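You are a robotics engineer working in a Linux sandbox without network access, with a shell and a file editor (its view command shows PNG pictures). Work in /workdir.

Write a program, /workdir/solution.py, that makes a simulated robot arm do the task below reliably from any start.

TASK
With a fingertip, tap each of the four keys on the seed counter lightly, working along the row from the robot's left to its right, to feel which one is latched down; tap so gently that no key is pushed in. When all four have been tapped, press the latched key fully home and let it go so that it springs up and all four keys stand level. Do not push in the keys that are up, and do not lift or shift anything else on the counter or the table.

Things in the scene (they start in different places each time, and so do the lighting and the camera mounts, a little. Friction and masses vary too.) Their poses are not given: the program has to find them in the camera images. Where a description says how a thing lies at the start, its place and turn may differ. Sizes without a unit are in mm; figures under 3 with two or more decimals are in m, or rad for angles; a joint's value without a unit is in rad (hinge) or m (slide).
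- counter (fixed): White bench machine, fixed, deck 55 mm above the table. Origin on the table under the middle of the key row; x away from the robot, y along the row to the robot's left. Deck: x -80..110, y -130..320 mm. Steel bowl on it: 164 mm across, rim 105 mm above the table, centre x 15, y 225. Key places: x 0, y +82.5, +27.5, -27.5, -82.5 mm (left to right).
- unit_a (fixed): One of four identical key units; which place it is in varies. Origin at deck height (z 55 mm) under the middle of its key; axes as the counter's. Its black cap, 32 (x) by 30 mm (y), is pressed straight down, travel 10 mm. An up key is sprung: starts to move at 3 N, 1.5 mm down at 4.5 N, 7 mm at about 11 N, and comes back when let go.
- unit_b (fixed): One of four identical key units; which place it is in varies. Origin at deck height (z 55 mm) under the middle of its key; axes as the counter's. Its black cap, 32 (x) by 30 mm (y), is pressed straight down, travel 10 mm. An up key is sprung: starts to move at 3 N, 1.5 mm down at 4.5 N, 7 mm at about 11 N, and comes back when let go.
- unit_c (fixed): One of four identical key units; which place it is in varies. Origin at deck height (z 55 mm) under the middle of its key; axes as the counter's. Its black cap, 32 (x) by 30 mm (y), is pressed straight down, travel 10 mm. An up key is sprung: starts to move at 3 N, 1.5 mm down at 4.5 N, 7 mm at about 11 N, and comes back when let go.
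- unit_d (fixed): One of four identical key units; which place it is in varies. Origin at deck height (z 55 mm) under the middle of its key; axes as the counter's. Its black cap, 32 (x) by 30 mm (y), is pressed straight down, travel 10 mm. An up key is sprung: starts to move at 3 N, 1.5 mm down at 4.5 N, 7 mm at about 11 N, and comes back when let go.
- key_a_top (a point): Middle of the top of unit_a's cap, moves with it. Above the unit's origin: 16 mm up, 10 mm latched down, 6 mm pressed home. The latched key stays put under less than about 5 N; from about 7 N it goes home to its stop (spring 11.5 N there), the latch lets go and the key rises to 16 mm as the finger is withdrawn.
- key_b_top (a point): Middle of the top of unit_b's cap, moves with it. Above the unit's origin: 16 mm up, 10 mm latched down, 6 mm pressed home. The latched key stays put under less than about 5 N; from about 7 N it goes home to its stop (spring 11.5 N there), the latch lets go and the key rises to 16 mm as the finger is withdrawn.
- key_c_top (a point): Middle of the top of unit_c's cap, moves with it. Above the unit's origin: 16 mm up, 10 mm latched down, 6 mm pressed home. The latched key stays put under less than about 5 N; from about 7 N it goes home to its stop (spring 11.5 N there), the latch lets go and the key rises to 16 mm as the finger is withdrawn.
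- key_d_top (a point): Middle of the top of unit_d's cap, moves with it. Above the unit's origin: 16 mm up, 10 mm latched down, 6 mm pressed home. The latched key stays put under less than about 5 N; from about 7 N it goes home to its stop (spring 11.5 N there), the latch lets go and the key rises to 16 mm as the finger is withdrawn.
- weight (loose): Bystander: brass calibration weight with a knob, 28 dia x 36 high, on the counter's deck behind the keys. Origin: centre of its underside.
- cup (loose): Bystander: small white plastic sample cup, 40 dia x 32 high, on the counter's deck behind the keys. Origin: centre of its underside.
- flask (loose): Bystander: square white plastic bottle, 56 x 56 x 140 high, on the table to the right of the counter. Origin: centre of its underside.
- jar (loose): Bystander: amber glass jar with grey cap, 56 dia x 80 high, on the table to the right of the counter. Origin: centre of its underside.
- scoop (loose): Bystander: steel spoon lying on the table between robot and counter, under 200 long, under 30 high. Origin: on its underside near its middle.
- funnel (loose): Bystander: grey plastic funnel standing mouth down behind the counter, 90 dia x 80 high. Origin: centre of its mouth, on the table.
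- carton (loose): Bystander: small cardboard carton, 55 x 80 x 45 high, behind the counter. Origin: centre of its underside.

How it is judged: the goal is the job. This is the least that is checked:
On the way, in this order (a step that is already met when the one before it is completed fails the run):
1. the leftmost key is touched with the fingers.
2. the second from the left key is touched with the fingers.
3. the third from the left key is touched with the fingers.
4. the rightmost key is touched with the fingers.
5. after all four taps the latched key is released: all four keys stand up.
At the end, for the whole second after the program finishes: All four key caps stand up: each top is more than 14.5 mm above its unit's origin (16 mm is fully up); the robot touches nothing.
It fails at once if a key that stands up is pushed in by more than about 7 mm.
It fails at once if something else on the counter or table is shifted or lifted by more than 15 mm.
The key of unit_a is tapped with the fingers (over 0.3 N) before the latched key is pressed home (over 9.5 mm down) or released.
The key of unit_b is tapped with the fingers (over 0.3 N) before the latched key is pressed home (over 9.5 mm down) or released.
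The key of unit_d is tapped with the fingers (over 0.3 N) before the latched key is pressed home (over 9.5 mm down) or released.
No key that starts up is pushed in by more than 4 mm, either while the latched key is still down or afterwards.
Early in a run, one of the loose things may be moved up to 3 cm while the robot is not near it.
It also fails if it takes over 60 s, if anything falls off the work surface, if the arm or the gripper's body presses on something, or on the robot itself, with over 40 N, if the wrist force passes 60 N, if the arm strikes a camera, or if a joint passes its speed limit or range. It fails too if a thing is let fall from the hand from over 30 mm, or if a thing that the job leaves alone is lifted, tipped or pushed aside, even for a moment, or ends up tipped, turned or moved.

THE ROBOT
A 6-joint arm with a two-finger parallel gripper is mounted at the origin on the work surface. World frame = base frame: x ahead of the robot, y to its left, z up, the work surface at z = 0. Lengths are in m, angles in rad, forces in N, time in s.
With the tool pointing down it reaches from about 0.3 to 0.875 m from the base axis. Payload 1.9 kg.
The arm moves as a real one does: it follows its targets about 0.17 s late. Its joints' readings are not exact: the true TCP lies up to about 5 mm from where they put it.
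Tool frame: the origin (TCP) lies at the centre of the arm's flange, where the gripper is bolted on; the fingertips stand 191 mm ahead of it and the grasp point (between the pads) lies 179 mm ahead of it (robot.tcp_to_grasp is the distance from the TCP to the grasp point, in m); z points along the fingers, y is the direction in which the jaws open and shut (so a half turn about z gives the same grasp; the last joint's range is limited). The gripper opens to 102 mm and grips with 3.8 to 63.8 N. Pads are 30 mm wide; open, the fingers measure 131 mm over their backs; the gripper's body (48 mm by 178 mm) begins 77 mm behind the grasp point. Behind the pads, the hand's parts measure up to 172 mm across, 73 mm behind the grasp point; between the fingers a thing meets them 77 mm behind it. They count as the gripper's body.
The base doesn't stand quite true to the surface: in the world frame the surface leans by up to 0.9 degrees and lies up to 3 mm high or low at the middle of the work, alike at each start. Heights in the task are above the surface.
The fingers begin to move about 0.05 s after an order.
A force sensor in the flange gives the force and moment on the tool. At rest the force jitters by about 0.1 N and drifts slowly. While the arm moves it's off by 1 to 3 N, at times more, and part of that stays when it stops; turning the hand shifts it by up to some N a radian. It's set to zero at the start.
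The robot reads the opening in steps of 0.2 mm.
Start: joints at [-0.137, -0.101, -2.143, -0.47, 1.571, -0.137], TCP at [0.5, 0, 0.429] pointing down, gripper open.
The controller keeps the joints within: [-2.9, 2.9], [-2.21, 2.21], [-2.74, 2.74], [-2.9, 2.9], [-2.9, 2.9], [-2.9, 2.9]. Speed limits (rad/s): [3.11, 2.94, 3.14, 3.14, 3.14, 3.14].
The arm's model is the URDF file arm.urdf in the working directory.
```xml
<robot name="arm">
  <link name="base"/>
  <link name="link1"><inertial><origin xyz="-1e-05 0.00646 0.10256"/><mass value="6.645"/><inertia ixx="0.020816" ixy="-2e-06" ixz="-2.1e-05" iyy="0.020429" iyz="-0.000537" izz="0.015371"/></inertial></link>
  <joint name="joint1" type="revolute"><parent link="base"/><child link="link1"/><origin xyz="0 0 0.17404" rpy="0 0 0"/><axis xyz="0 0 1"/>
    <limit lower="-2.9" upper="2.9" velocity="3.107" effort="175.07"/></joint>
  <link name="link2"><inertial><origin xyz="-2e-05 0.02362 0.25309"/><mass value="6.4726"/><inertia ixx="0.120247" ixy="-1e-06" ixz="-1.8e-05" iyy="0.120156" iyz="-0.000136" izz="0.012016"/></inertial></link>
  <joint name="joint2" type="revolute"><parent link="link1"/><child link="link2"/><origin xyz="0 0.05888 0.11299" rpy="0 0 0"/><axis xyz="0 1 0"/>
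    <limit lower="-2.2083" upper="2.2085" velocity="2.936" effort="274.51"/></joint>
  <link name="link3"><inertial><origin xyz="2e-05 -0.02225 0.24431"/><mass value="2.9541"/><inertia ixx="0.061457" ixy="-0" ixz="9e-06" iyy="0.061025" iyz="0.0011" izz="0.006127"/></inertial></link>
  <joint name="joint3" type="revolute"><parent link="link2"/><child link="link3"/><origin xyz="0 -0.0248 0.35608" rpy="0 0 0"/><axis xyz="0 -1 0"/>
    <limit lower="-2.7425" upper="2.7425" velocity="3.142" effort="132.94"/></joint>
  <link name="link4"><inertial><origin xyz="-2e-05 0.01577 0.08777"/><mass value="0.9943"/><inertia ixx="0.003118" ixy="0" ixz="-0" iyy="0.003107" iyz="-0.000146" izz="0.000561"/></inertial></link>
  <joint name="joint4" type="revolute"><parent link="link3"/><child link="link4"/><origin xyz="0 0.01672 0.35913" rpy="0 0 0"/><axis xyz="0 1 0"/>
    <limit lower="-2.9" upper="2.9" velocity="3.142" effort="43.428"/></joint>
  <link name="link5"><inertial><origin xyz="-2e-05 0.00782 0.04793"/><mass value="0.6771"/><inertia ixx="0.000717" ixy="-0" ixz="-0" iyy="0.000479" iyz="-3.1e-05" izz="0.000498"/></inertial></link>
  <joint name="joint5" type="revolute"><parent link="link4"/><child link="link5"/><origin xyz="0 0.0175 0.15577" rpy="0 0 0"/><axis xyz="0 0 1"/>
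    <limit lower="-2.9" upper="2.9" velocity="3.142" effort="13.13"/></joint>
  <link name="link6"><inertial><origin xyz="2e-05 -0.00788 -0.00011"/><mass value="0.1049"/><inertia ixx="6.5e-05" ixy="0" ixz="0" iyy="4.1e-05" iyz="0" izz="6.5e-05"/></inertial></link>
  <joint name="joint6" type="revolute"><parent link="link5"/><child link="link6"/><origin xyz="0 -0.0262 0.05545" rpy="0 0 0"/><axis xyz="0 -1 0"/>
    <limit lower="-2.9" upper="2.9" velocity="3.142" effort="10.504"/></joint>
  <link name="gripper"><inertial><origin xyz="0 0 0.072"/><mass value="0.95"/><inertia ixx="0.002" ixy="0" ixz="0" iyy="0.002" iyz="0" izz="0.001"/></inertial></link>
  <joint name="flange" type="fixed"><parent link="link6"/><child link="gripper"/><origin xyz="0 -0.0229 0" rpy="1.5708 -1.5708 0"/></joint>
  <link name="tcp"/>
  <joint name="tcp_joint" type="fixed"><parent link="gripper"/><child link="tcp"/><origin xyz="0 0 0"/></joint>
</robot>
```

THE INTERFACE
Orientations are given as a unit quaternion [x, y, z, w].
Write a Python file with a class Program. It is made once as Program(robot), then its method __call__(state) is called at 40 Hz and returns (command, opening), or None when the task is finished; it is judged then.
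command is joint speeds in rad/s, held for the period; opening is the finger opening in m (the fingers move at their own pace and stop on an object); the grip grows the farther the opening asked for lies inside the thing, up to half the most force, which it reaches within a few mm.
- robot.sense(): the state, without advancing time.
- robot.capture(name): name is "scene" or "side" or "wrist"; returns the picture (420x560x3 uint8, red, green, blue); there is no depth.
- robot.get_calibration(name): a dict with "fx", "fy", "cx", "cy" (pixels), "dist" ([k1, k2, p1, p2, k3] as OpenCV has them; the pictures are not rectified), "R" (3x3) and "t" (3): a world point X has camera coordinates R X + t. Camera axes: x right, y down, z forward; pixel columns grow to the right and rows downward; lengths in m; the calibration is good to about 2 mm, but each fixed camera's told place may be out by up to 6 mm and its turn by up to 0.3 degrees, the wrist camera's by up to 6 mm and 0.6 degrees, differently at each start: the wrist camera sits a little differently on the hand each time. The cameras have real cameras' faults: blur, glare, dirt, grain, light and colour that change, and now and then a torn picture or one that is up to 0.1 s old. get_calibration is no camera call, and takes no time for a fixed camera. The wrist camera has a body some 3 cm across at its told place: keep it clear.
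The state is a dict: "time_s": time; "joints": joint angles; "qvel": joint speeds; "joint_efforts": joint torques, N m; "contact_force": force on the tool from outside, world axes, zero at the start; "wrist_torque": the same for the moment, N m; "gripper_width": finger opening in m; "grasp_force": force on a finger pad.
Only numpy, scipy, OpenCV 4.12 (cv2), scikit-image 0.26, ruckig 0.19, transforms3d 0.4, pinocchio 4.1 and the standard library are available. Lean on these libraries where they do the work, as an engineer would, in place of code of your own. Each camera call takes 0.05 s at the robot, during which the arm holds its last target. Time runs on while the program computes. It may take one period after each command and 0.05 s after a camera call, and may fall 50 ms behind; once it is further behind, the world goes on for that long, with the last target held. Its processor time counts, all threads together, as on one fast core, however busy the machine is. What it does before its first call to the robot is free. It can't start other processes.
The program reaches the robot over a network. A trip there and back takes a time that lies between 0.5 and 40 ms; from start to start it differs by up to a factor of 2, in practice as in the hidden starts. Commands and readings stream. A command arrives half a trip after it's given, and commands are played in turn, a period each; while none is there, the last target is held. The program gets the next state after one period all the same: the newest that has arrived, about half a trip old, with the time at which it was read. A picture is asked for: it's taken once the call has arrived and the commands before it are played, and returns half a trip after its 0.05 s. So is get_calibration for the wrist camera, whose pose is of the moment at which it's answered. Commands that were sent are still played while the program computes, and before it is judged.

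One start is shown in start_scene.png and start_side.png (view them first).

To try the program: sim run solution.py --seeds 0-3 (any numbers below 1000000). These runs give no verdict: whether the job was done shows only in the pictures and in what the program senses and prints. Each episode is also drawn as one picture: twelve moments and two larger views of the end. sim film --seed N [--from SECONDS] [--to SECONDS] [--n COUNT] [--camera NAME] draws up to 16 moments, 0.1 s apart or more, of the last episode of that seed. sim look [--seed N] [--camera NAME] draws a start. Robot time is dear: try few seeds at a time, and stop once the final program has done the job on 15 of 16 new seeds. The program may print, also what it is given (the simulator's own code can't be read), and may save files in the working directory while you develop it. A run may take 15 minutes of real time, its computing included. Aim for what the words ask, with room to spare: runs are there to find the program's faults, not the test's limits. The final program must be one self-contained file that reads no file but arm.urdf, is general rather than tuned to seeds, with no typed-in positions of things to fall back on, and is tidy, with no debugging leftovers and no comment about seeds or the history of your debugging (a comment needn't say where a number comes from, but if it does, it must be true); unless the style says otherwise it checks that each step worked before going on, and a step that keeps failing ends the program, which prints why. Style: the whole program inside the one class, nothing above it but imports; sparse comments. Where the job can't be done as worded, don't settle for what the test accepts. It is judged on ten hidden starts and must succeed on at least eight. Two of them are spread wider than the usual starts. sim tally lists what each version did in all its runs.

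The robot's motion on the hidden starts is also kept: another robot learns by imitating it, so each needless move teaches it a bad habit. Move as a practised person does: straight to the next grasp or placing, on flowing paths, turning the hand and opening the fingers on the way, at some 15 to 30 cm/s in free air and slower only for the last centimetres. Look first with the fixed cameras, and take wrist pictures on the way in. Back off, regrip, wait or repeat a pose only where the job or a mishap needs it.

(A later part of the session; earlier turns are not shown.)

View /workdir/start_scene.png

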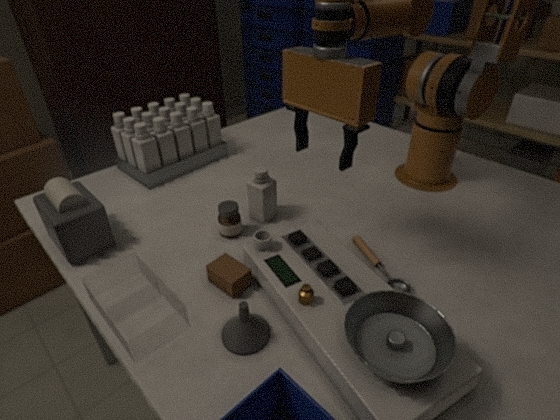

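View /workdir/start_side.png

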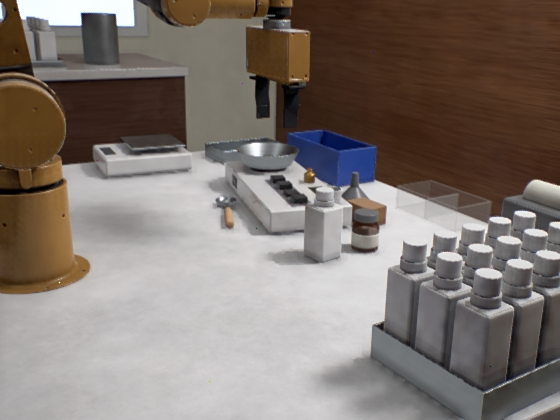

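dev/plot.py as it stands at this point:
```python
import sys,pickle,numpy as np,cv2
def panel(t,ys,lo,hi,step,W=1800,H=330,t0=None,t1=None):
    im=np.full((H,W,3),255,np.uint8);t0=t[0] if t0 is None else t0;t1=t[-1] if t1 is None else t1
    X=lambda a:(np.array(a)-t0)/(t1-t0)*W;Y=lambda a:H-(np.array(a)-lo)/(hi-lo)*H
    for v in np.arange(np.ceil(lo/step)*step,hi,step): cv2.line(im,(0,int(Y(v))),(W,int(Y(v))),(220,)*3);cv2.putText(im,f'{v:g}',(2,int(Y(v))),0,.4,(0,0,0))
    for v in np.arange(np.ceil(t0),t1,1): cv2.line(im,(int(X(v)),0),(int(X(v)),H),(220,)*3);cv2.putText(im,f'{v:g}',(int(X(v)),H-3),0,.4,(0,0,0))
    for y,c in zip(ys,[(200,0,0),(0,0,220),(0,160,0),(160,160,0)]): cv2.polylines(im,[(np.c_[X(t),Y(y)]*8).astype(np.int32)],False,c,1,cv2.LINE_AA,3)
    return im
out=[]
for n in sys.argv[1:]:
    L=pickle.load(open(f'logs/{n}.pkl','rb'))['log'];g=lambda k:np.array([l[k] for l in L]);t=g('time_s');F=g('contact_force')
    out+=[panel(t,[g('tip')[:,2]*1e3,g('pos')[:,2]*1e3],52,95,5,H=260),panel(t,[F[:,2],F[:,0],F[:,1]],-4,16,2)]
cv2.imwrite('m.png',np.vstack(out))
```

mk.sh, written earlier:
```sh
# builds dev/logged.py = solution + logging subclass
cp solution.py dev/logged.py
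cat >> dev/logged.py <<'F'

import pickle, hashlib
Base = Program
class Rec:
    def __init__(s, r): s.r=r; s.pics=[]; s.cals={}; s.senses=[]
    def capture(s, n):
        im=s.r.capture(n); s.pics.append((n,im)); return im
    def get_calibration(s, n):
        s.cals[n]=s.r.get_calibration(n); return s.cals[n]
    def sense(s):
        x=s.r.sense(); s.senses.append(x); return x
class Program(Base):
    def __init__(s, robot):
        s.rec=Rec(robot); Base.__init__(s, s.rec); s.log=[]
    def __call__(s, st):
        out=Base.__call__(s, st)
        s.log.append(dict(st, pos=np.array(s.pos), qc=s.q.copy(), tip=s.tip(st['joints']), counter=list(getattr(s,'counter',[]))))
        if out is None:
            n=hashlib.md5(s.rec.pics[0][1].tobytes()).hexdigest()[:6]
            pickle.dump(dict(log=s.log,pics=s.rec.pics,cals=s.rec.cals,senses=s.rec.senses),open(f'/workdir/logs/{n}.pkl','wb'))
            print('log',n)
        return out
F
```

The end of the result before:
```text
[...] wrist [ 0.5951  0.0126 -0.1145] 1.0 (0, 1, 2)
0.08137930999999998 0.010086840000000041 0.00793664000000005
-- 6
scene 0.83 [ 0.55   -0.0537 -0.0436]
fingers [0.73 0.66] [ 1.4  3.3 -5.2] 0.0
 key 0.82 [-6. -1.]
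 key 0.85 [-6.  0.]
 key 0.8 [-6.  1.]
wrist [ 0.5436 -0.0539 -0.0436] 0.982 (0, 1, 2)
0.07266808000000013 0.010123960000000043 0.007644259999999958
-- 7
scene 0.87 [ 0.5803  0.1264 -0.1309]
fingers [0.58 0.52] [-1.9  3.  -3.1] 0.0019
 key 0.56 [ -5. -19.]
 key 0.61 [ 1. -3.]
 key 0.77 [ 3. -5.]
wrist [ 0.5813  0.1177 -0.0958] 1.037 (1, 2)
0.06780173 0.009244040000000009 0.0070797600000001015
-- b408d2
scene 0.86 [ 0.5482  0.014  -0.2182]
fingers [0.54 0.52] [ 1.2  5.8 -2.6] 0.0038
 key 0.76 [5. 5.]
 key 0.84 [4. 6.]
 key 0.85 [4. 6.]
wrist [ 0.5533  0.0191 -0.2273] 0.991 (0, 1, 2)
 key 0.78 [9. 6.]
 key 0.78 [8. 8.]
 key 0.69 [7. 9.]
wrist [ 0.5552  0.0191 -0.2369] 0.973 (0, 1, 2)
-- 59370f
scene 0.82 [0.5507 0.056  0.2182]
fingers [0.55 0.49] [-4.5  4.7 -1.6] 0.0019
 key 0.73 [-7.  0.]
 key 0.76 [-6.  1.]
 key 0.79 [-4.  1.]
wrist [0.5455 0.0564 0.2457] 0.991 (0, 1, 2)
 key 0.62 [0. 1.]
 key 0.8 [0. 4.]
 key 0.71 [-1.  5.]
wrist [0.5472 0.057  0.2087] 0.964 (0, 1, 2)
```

```bash
cd /workdir; sh dev/mk.sh; sim run dev/logged.py --seeds 2-5 | tee out.txt; python3 dev/plot.py $(grep ' log ' out.txt | awk '{print $2}' | head -3)
```

View /workdir/m.png

```text
seed 2: stopped at 0.21 s: the program stopped with an error, or used up its computing time (0.21 s, 0.05 s of it while the program computed)
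  peaks (forces smoothed over 0.04 s; joint_speed as a share of its limit): {'wrist_N': 0.02, 'joint_speed': 0.0}
  printed:
    Traceback (most recent call last):
      File "/workdir/dev/logged.py", line 332, in __call__
        s.log.append(dict(st, pos=np.array(s.pos), qc=s.q.copy(), tip=s.tip(st['joints']), counter=list(getattr(s,'counter',[]))))
                                           ^^^^^
    AttributeError: 'Program' object has no attribute 'pos'. Did you mean: 'pose'?
    scene 0.84 [ 0.5505  0.0252 -0.1745]
    fingers [0.55 0.61] [ 0.7  6.  -0. ] 0.0075
seed 3: stopped at 0.21 s: the program stopped with an error, or used up its computing time (0.21 s, 0.05 s of it while the program computed)
  peaks (forces smoothed over 0.04 s; joint_speed as a share of its limit): {'wrist_N': 0.02, 'joint_speed': 0.0}
  printed:
    Traceback (most recent call last):
      File "/workdir/dev/logged.py", line 332, in __call__
        s.log.append(dict(st, pos=np.array(s.pos), qc=s.q.copy(), tip=s.tip(st['joints']), counter=list(getattr(s,'counter',[]))))
                                           ^^^^^
    AttributeError: 'Program' object has no attribute 'pos'. Did you mean: 'pose'?
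    scene 0.87 [ 0.53   -0.0838  0.0436]
    fingers [0.57 0.51] [-0.3  2.6 -4.2] 0.0019
seed 4: stopped at 0.21 s: the program stopped with an error, or used up its computing time (0.21 s, 0.05 s of it while the program computed)
  peaks (forces smoothed over 0.04 s; joint_speed as a share of its limit): {'wrist_N': 0.02, 'joint_speed': 0.0}
  printed:
    Traceback (most recent call last):
      File "/workdir/dev/logged.py", line 332, in __call__
        s.log.append(dict(st, pos=np.array(s.pos), qc=s.q.copy(), tip=s.tip(st['joints']), counter=list(getattr(s,'counter',[]))))
                                           ^^^^^
    AttributeError: 'Program' object has no attribute 'pos'. Did you mean: 'pose'?
    scene 0.77 [ 0.5607 -0.036  -0.2182]
    fingers [0.57 0.55] [-0.4 -0.   2.2] 0.0019
seed 5: stopped at 0.16 s: the program stopped with an error, or used up its computing time (0.16 s)
  peaks (forces smoothed over 0.04 s; joint_speed as a share of its limit): {'wrist_N': 0.02, 'joint_speed': 0.0}
  printed:
    Traceback (most recent call last):
      File "/workdir/dev/logged.py", line 332, in __call__
        s.log.append(dict(st, pos=np.array(s.pos), qc=s.q.copy(), tip=s.tip(st['joints']), counter=list(getattr(s,'counter',[]))))
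                                           ^^^^^
    AttributeError: 'Program' object has no attribute 'pos'. Did you mean: 'pose'?
    scene 0.86 [ 0.5951  0.0076 -0.0873]
    fingers [0.51 0.54] [ 1.2 -2.5 -0.5] 0.0019
4 run
Traceback (most recent call last):
  File "/workdir/dev/plot.py", line 13, in <module>
    cv2.imwrite('m.png',np.vstack(out))
                        ~~~~~~~~~^^^^^
ValueError: need at least one array to concatenate
```

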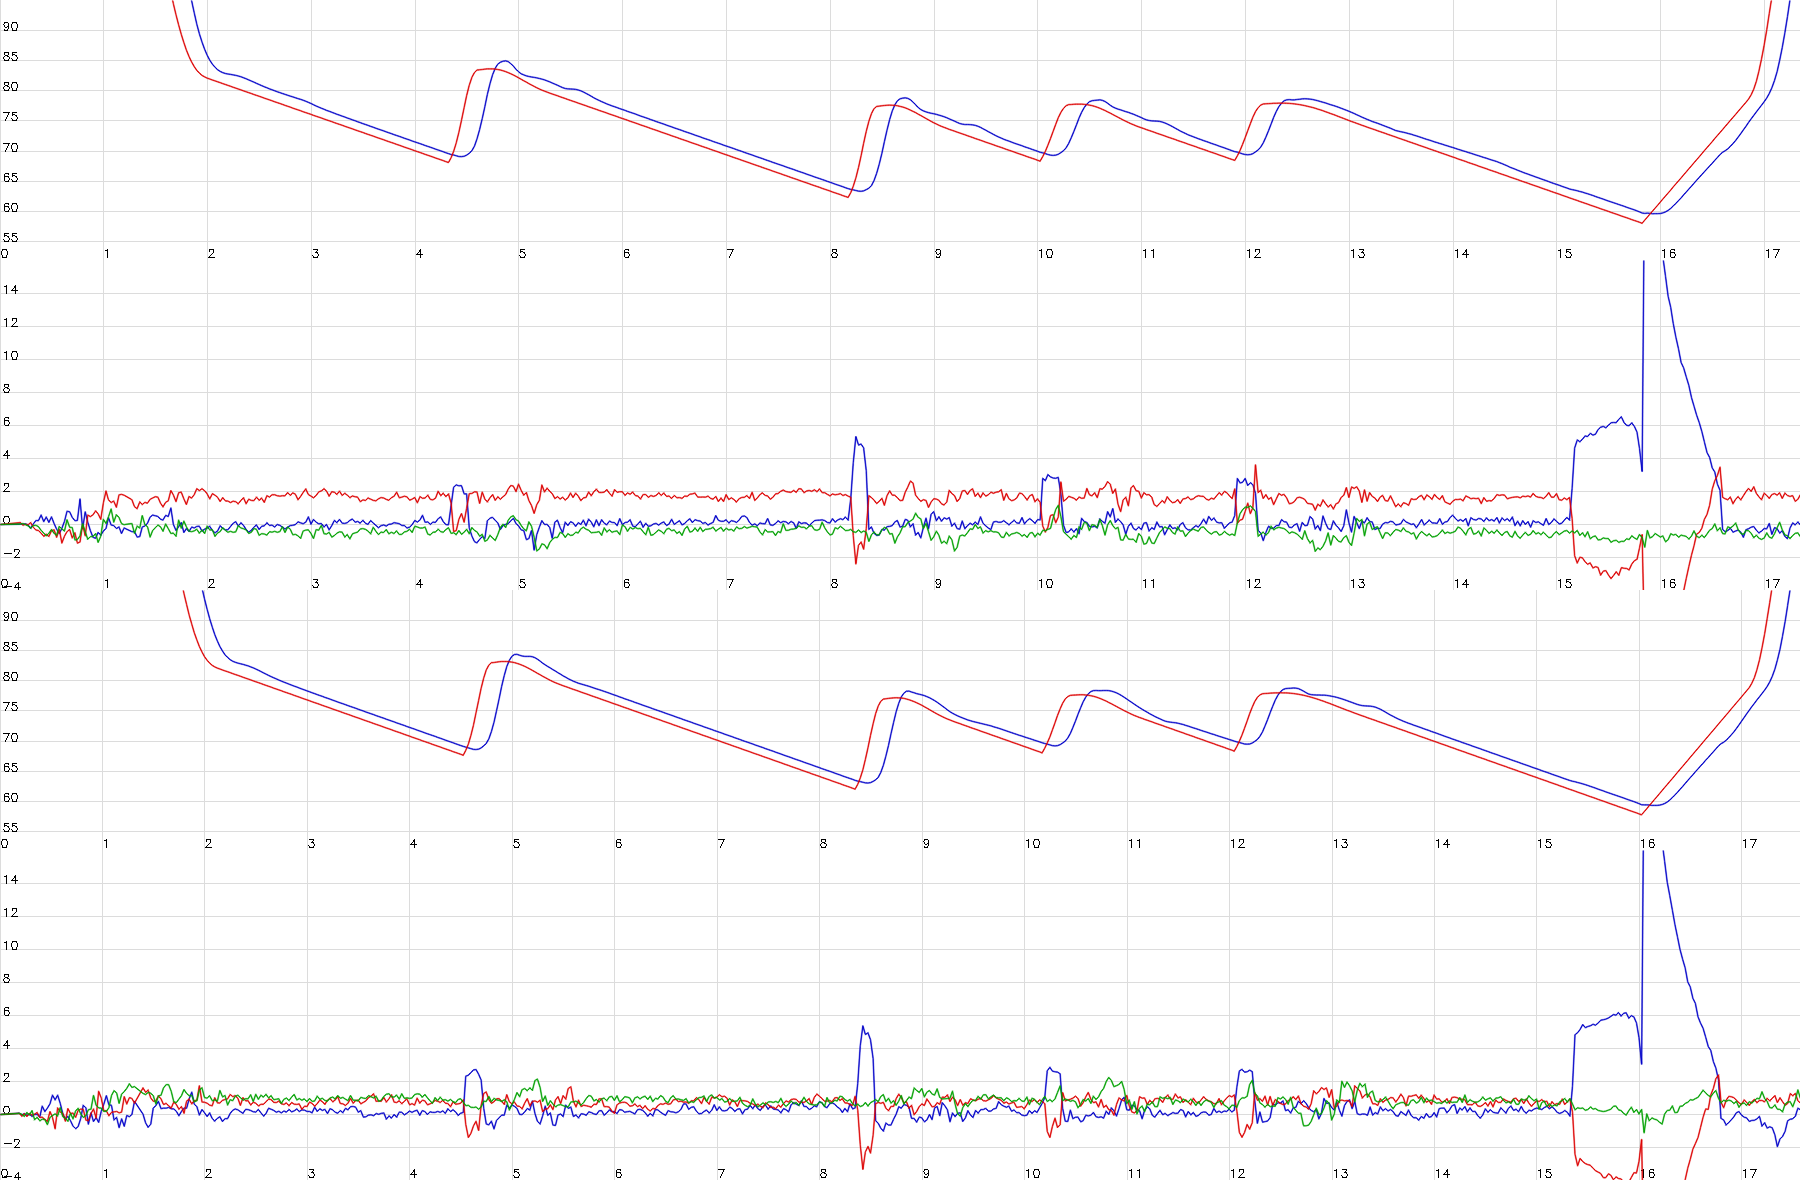

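```bash
cd /workdir; sed -i 's/s\.pos)/s.pose)/' dev/mk.sh; sh dev/mk.sh; sim run dev/logged.py --seeds 2-5 | tee out.txt; python3 dev/plot.py $(grep ' log ' out.txt | awk '{print $2}' | head -3)
```

View /workdir/m.png

```text
seed 2: ran (15.42 s)
  peaks (forces smoothed over 0.04 s; joint_speed as a share of its limit): {'wrist_N': 19.97, 'joint_speed': 0.23}
  printed:
    scene 0.84 [ 0.5505  0.0252 -0.1745]
    fingers [0.55 0.61] [ 0.7  6.  -0. ] 0.0075
     key 0.71 [  7. -11.]
     key 0.75 [ 3. -7.]
     key 0.77 [ 1. -6.]
    wrist [ 0.5475  0.0148 -0.2316] 0.956 (0, 1, 2)
    Key tops, left to right (mm): [69.5 69.7 69.8 64.1]
    Key 4 from the left was latched; it has sprung up.
    log c090eb
seed 3: ran (15.32 s)
  peaks (forces smoothed over 0.04 s; joint_speed as a share of its limit): {'wrist_N': 20.07, 'joint_speed': 0.14}
  printed:
    scene 0.87 [ 0.53   -0.0838  0.0436]
    fingers [0.57 0.52] [-0.3  2.6 -4.2] 0.0019
     key 0.59 [-5. -2.]
     key 0.76 [-3.  1.]
     key 0.72 [-5.  2.]
    wrist [ 0.523  -0.0857  0.0436] 0.964 (0, 1, 2)
    Key tops, left to right (mm): [69.7 69.9 70.2 64.5]
    Key 4 from the left was latched; it has sprung up.
    log 7f0278
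seed 4: ran (15.63 s)
  peaks (forces smoothed over 0.04 s; joint_speed as a share of its limit): {'wrist_N': 19.14, 'joint_speed': 0.22}
  printed:
    scene 0.77 [ 0.5607 -0.036  -0.2182]
    fingers [0.57 0.55] [-0.4 -0.   2.2] 0.0019
     key 0.68 [11.  7.]
     key 0.74 [10.  9.]
     key 0.6 [10. 13.]
    wrist [ 0.5689 -0.0304 -0.2278] 0.945 (0, 1, 2)
    Key tops, left to right (mm): [69.7 69.9 64.2 70.3]
    Key 3 from the left was latched; it has sprung up.
    log 8cdc94
seed 5: ran (15.14 s)
  peaks (forces smoothed over 0.04 s; joint_speed as a share of its limit): {'wrist_N': 19.85, 'joint_speed': 0.23}
  printed:
    scene 0.86 [ 0.5951  0.0076 -0.0873]
    fingers [0.51 0.54] [ 1.2 -2.5 -0.5] 0.0019
     key 0.55 [7. 7.]
     key 0.75 [5. 8.]
     key 0.68 [4. 9.]
    wrist [ 0.5992  0.0145 -0.115 ] 0.982 (0, 1, 2)
    Key tops, left to right (mm): [63.7 69.9 70.1 70.3]
    Key 1 from the left was latched; it has sprung up.
    log 963bab
seed 2 drawn, picture: /workdir/pics/film_18_2.png
seed 3 drawn, picture: /workdir/pics/film_18_3.png
seed 4 drawn, picture: /workdir/pics/film_18_4.png
seed 5 drawn, picture: /workdir/pics/film_18_5.png
4 run
```

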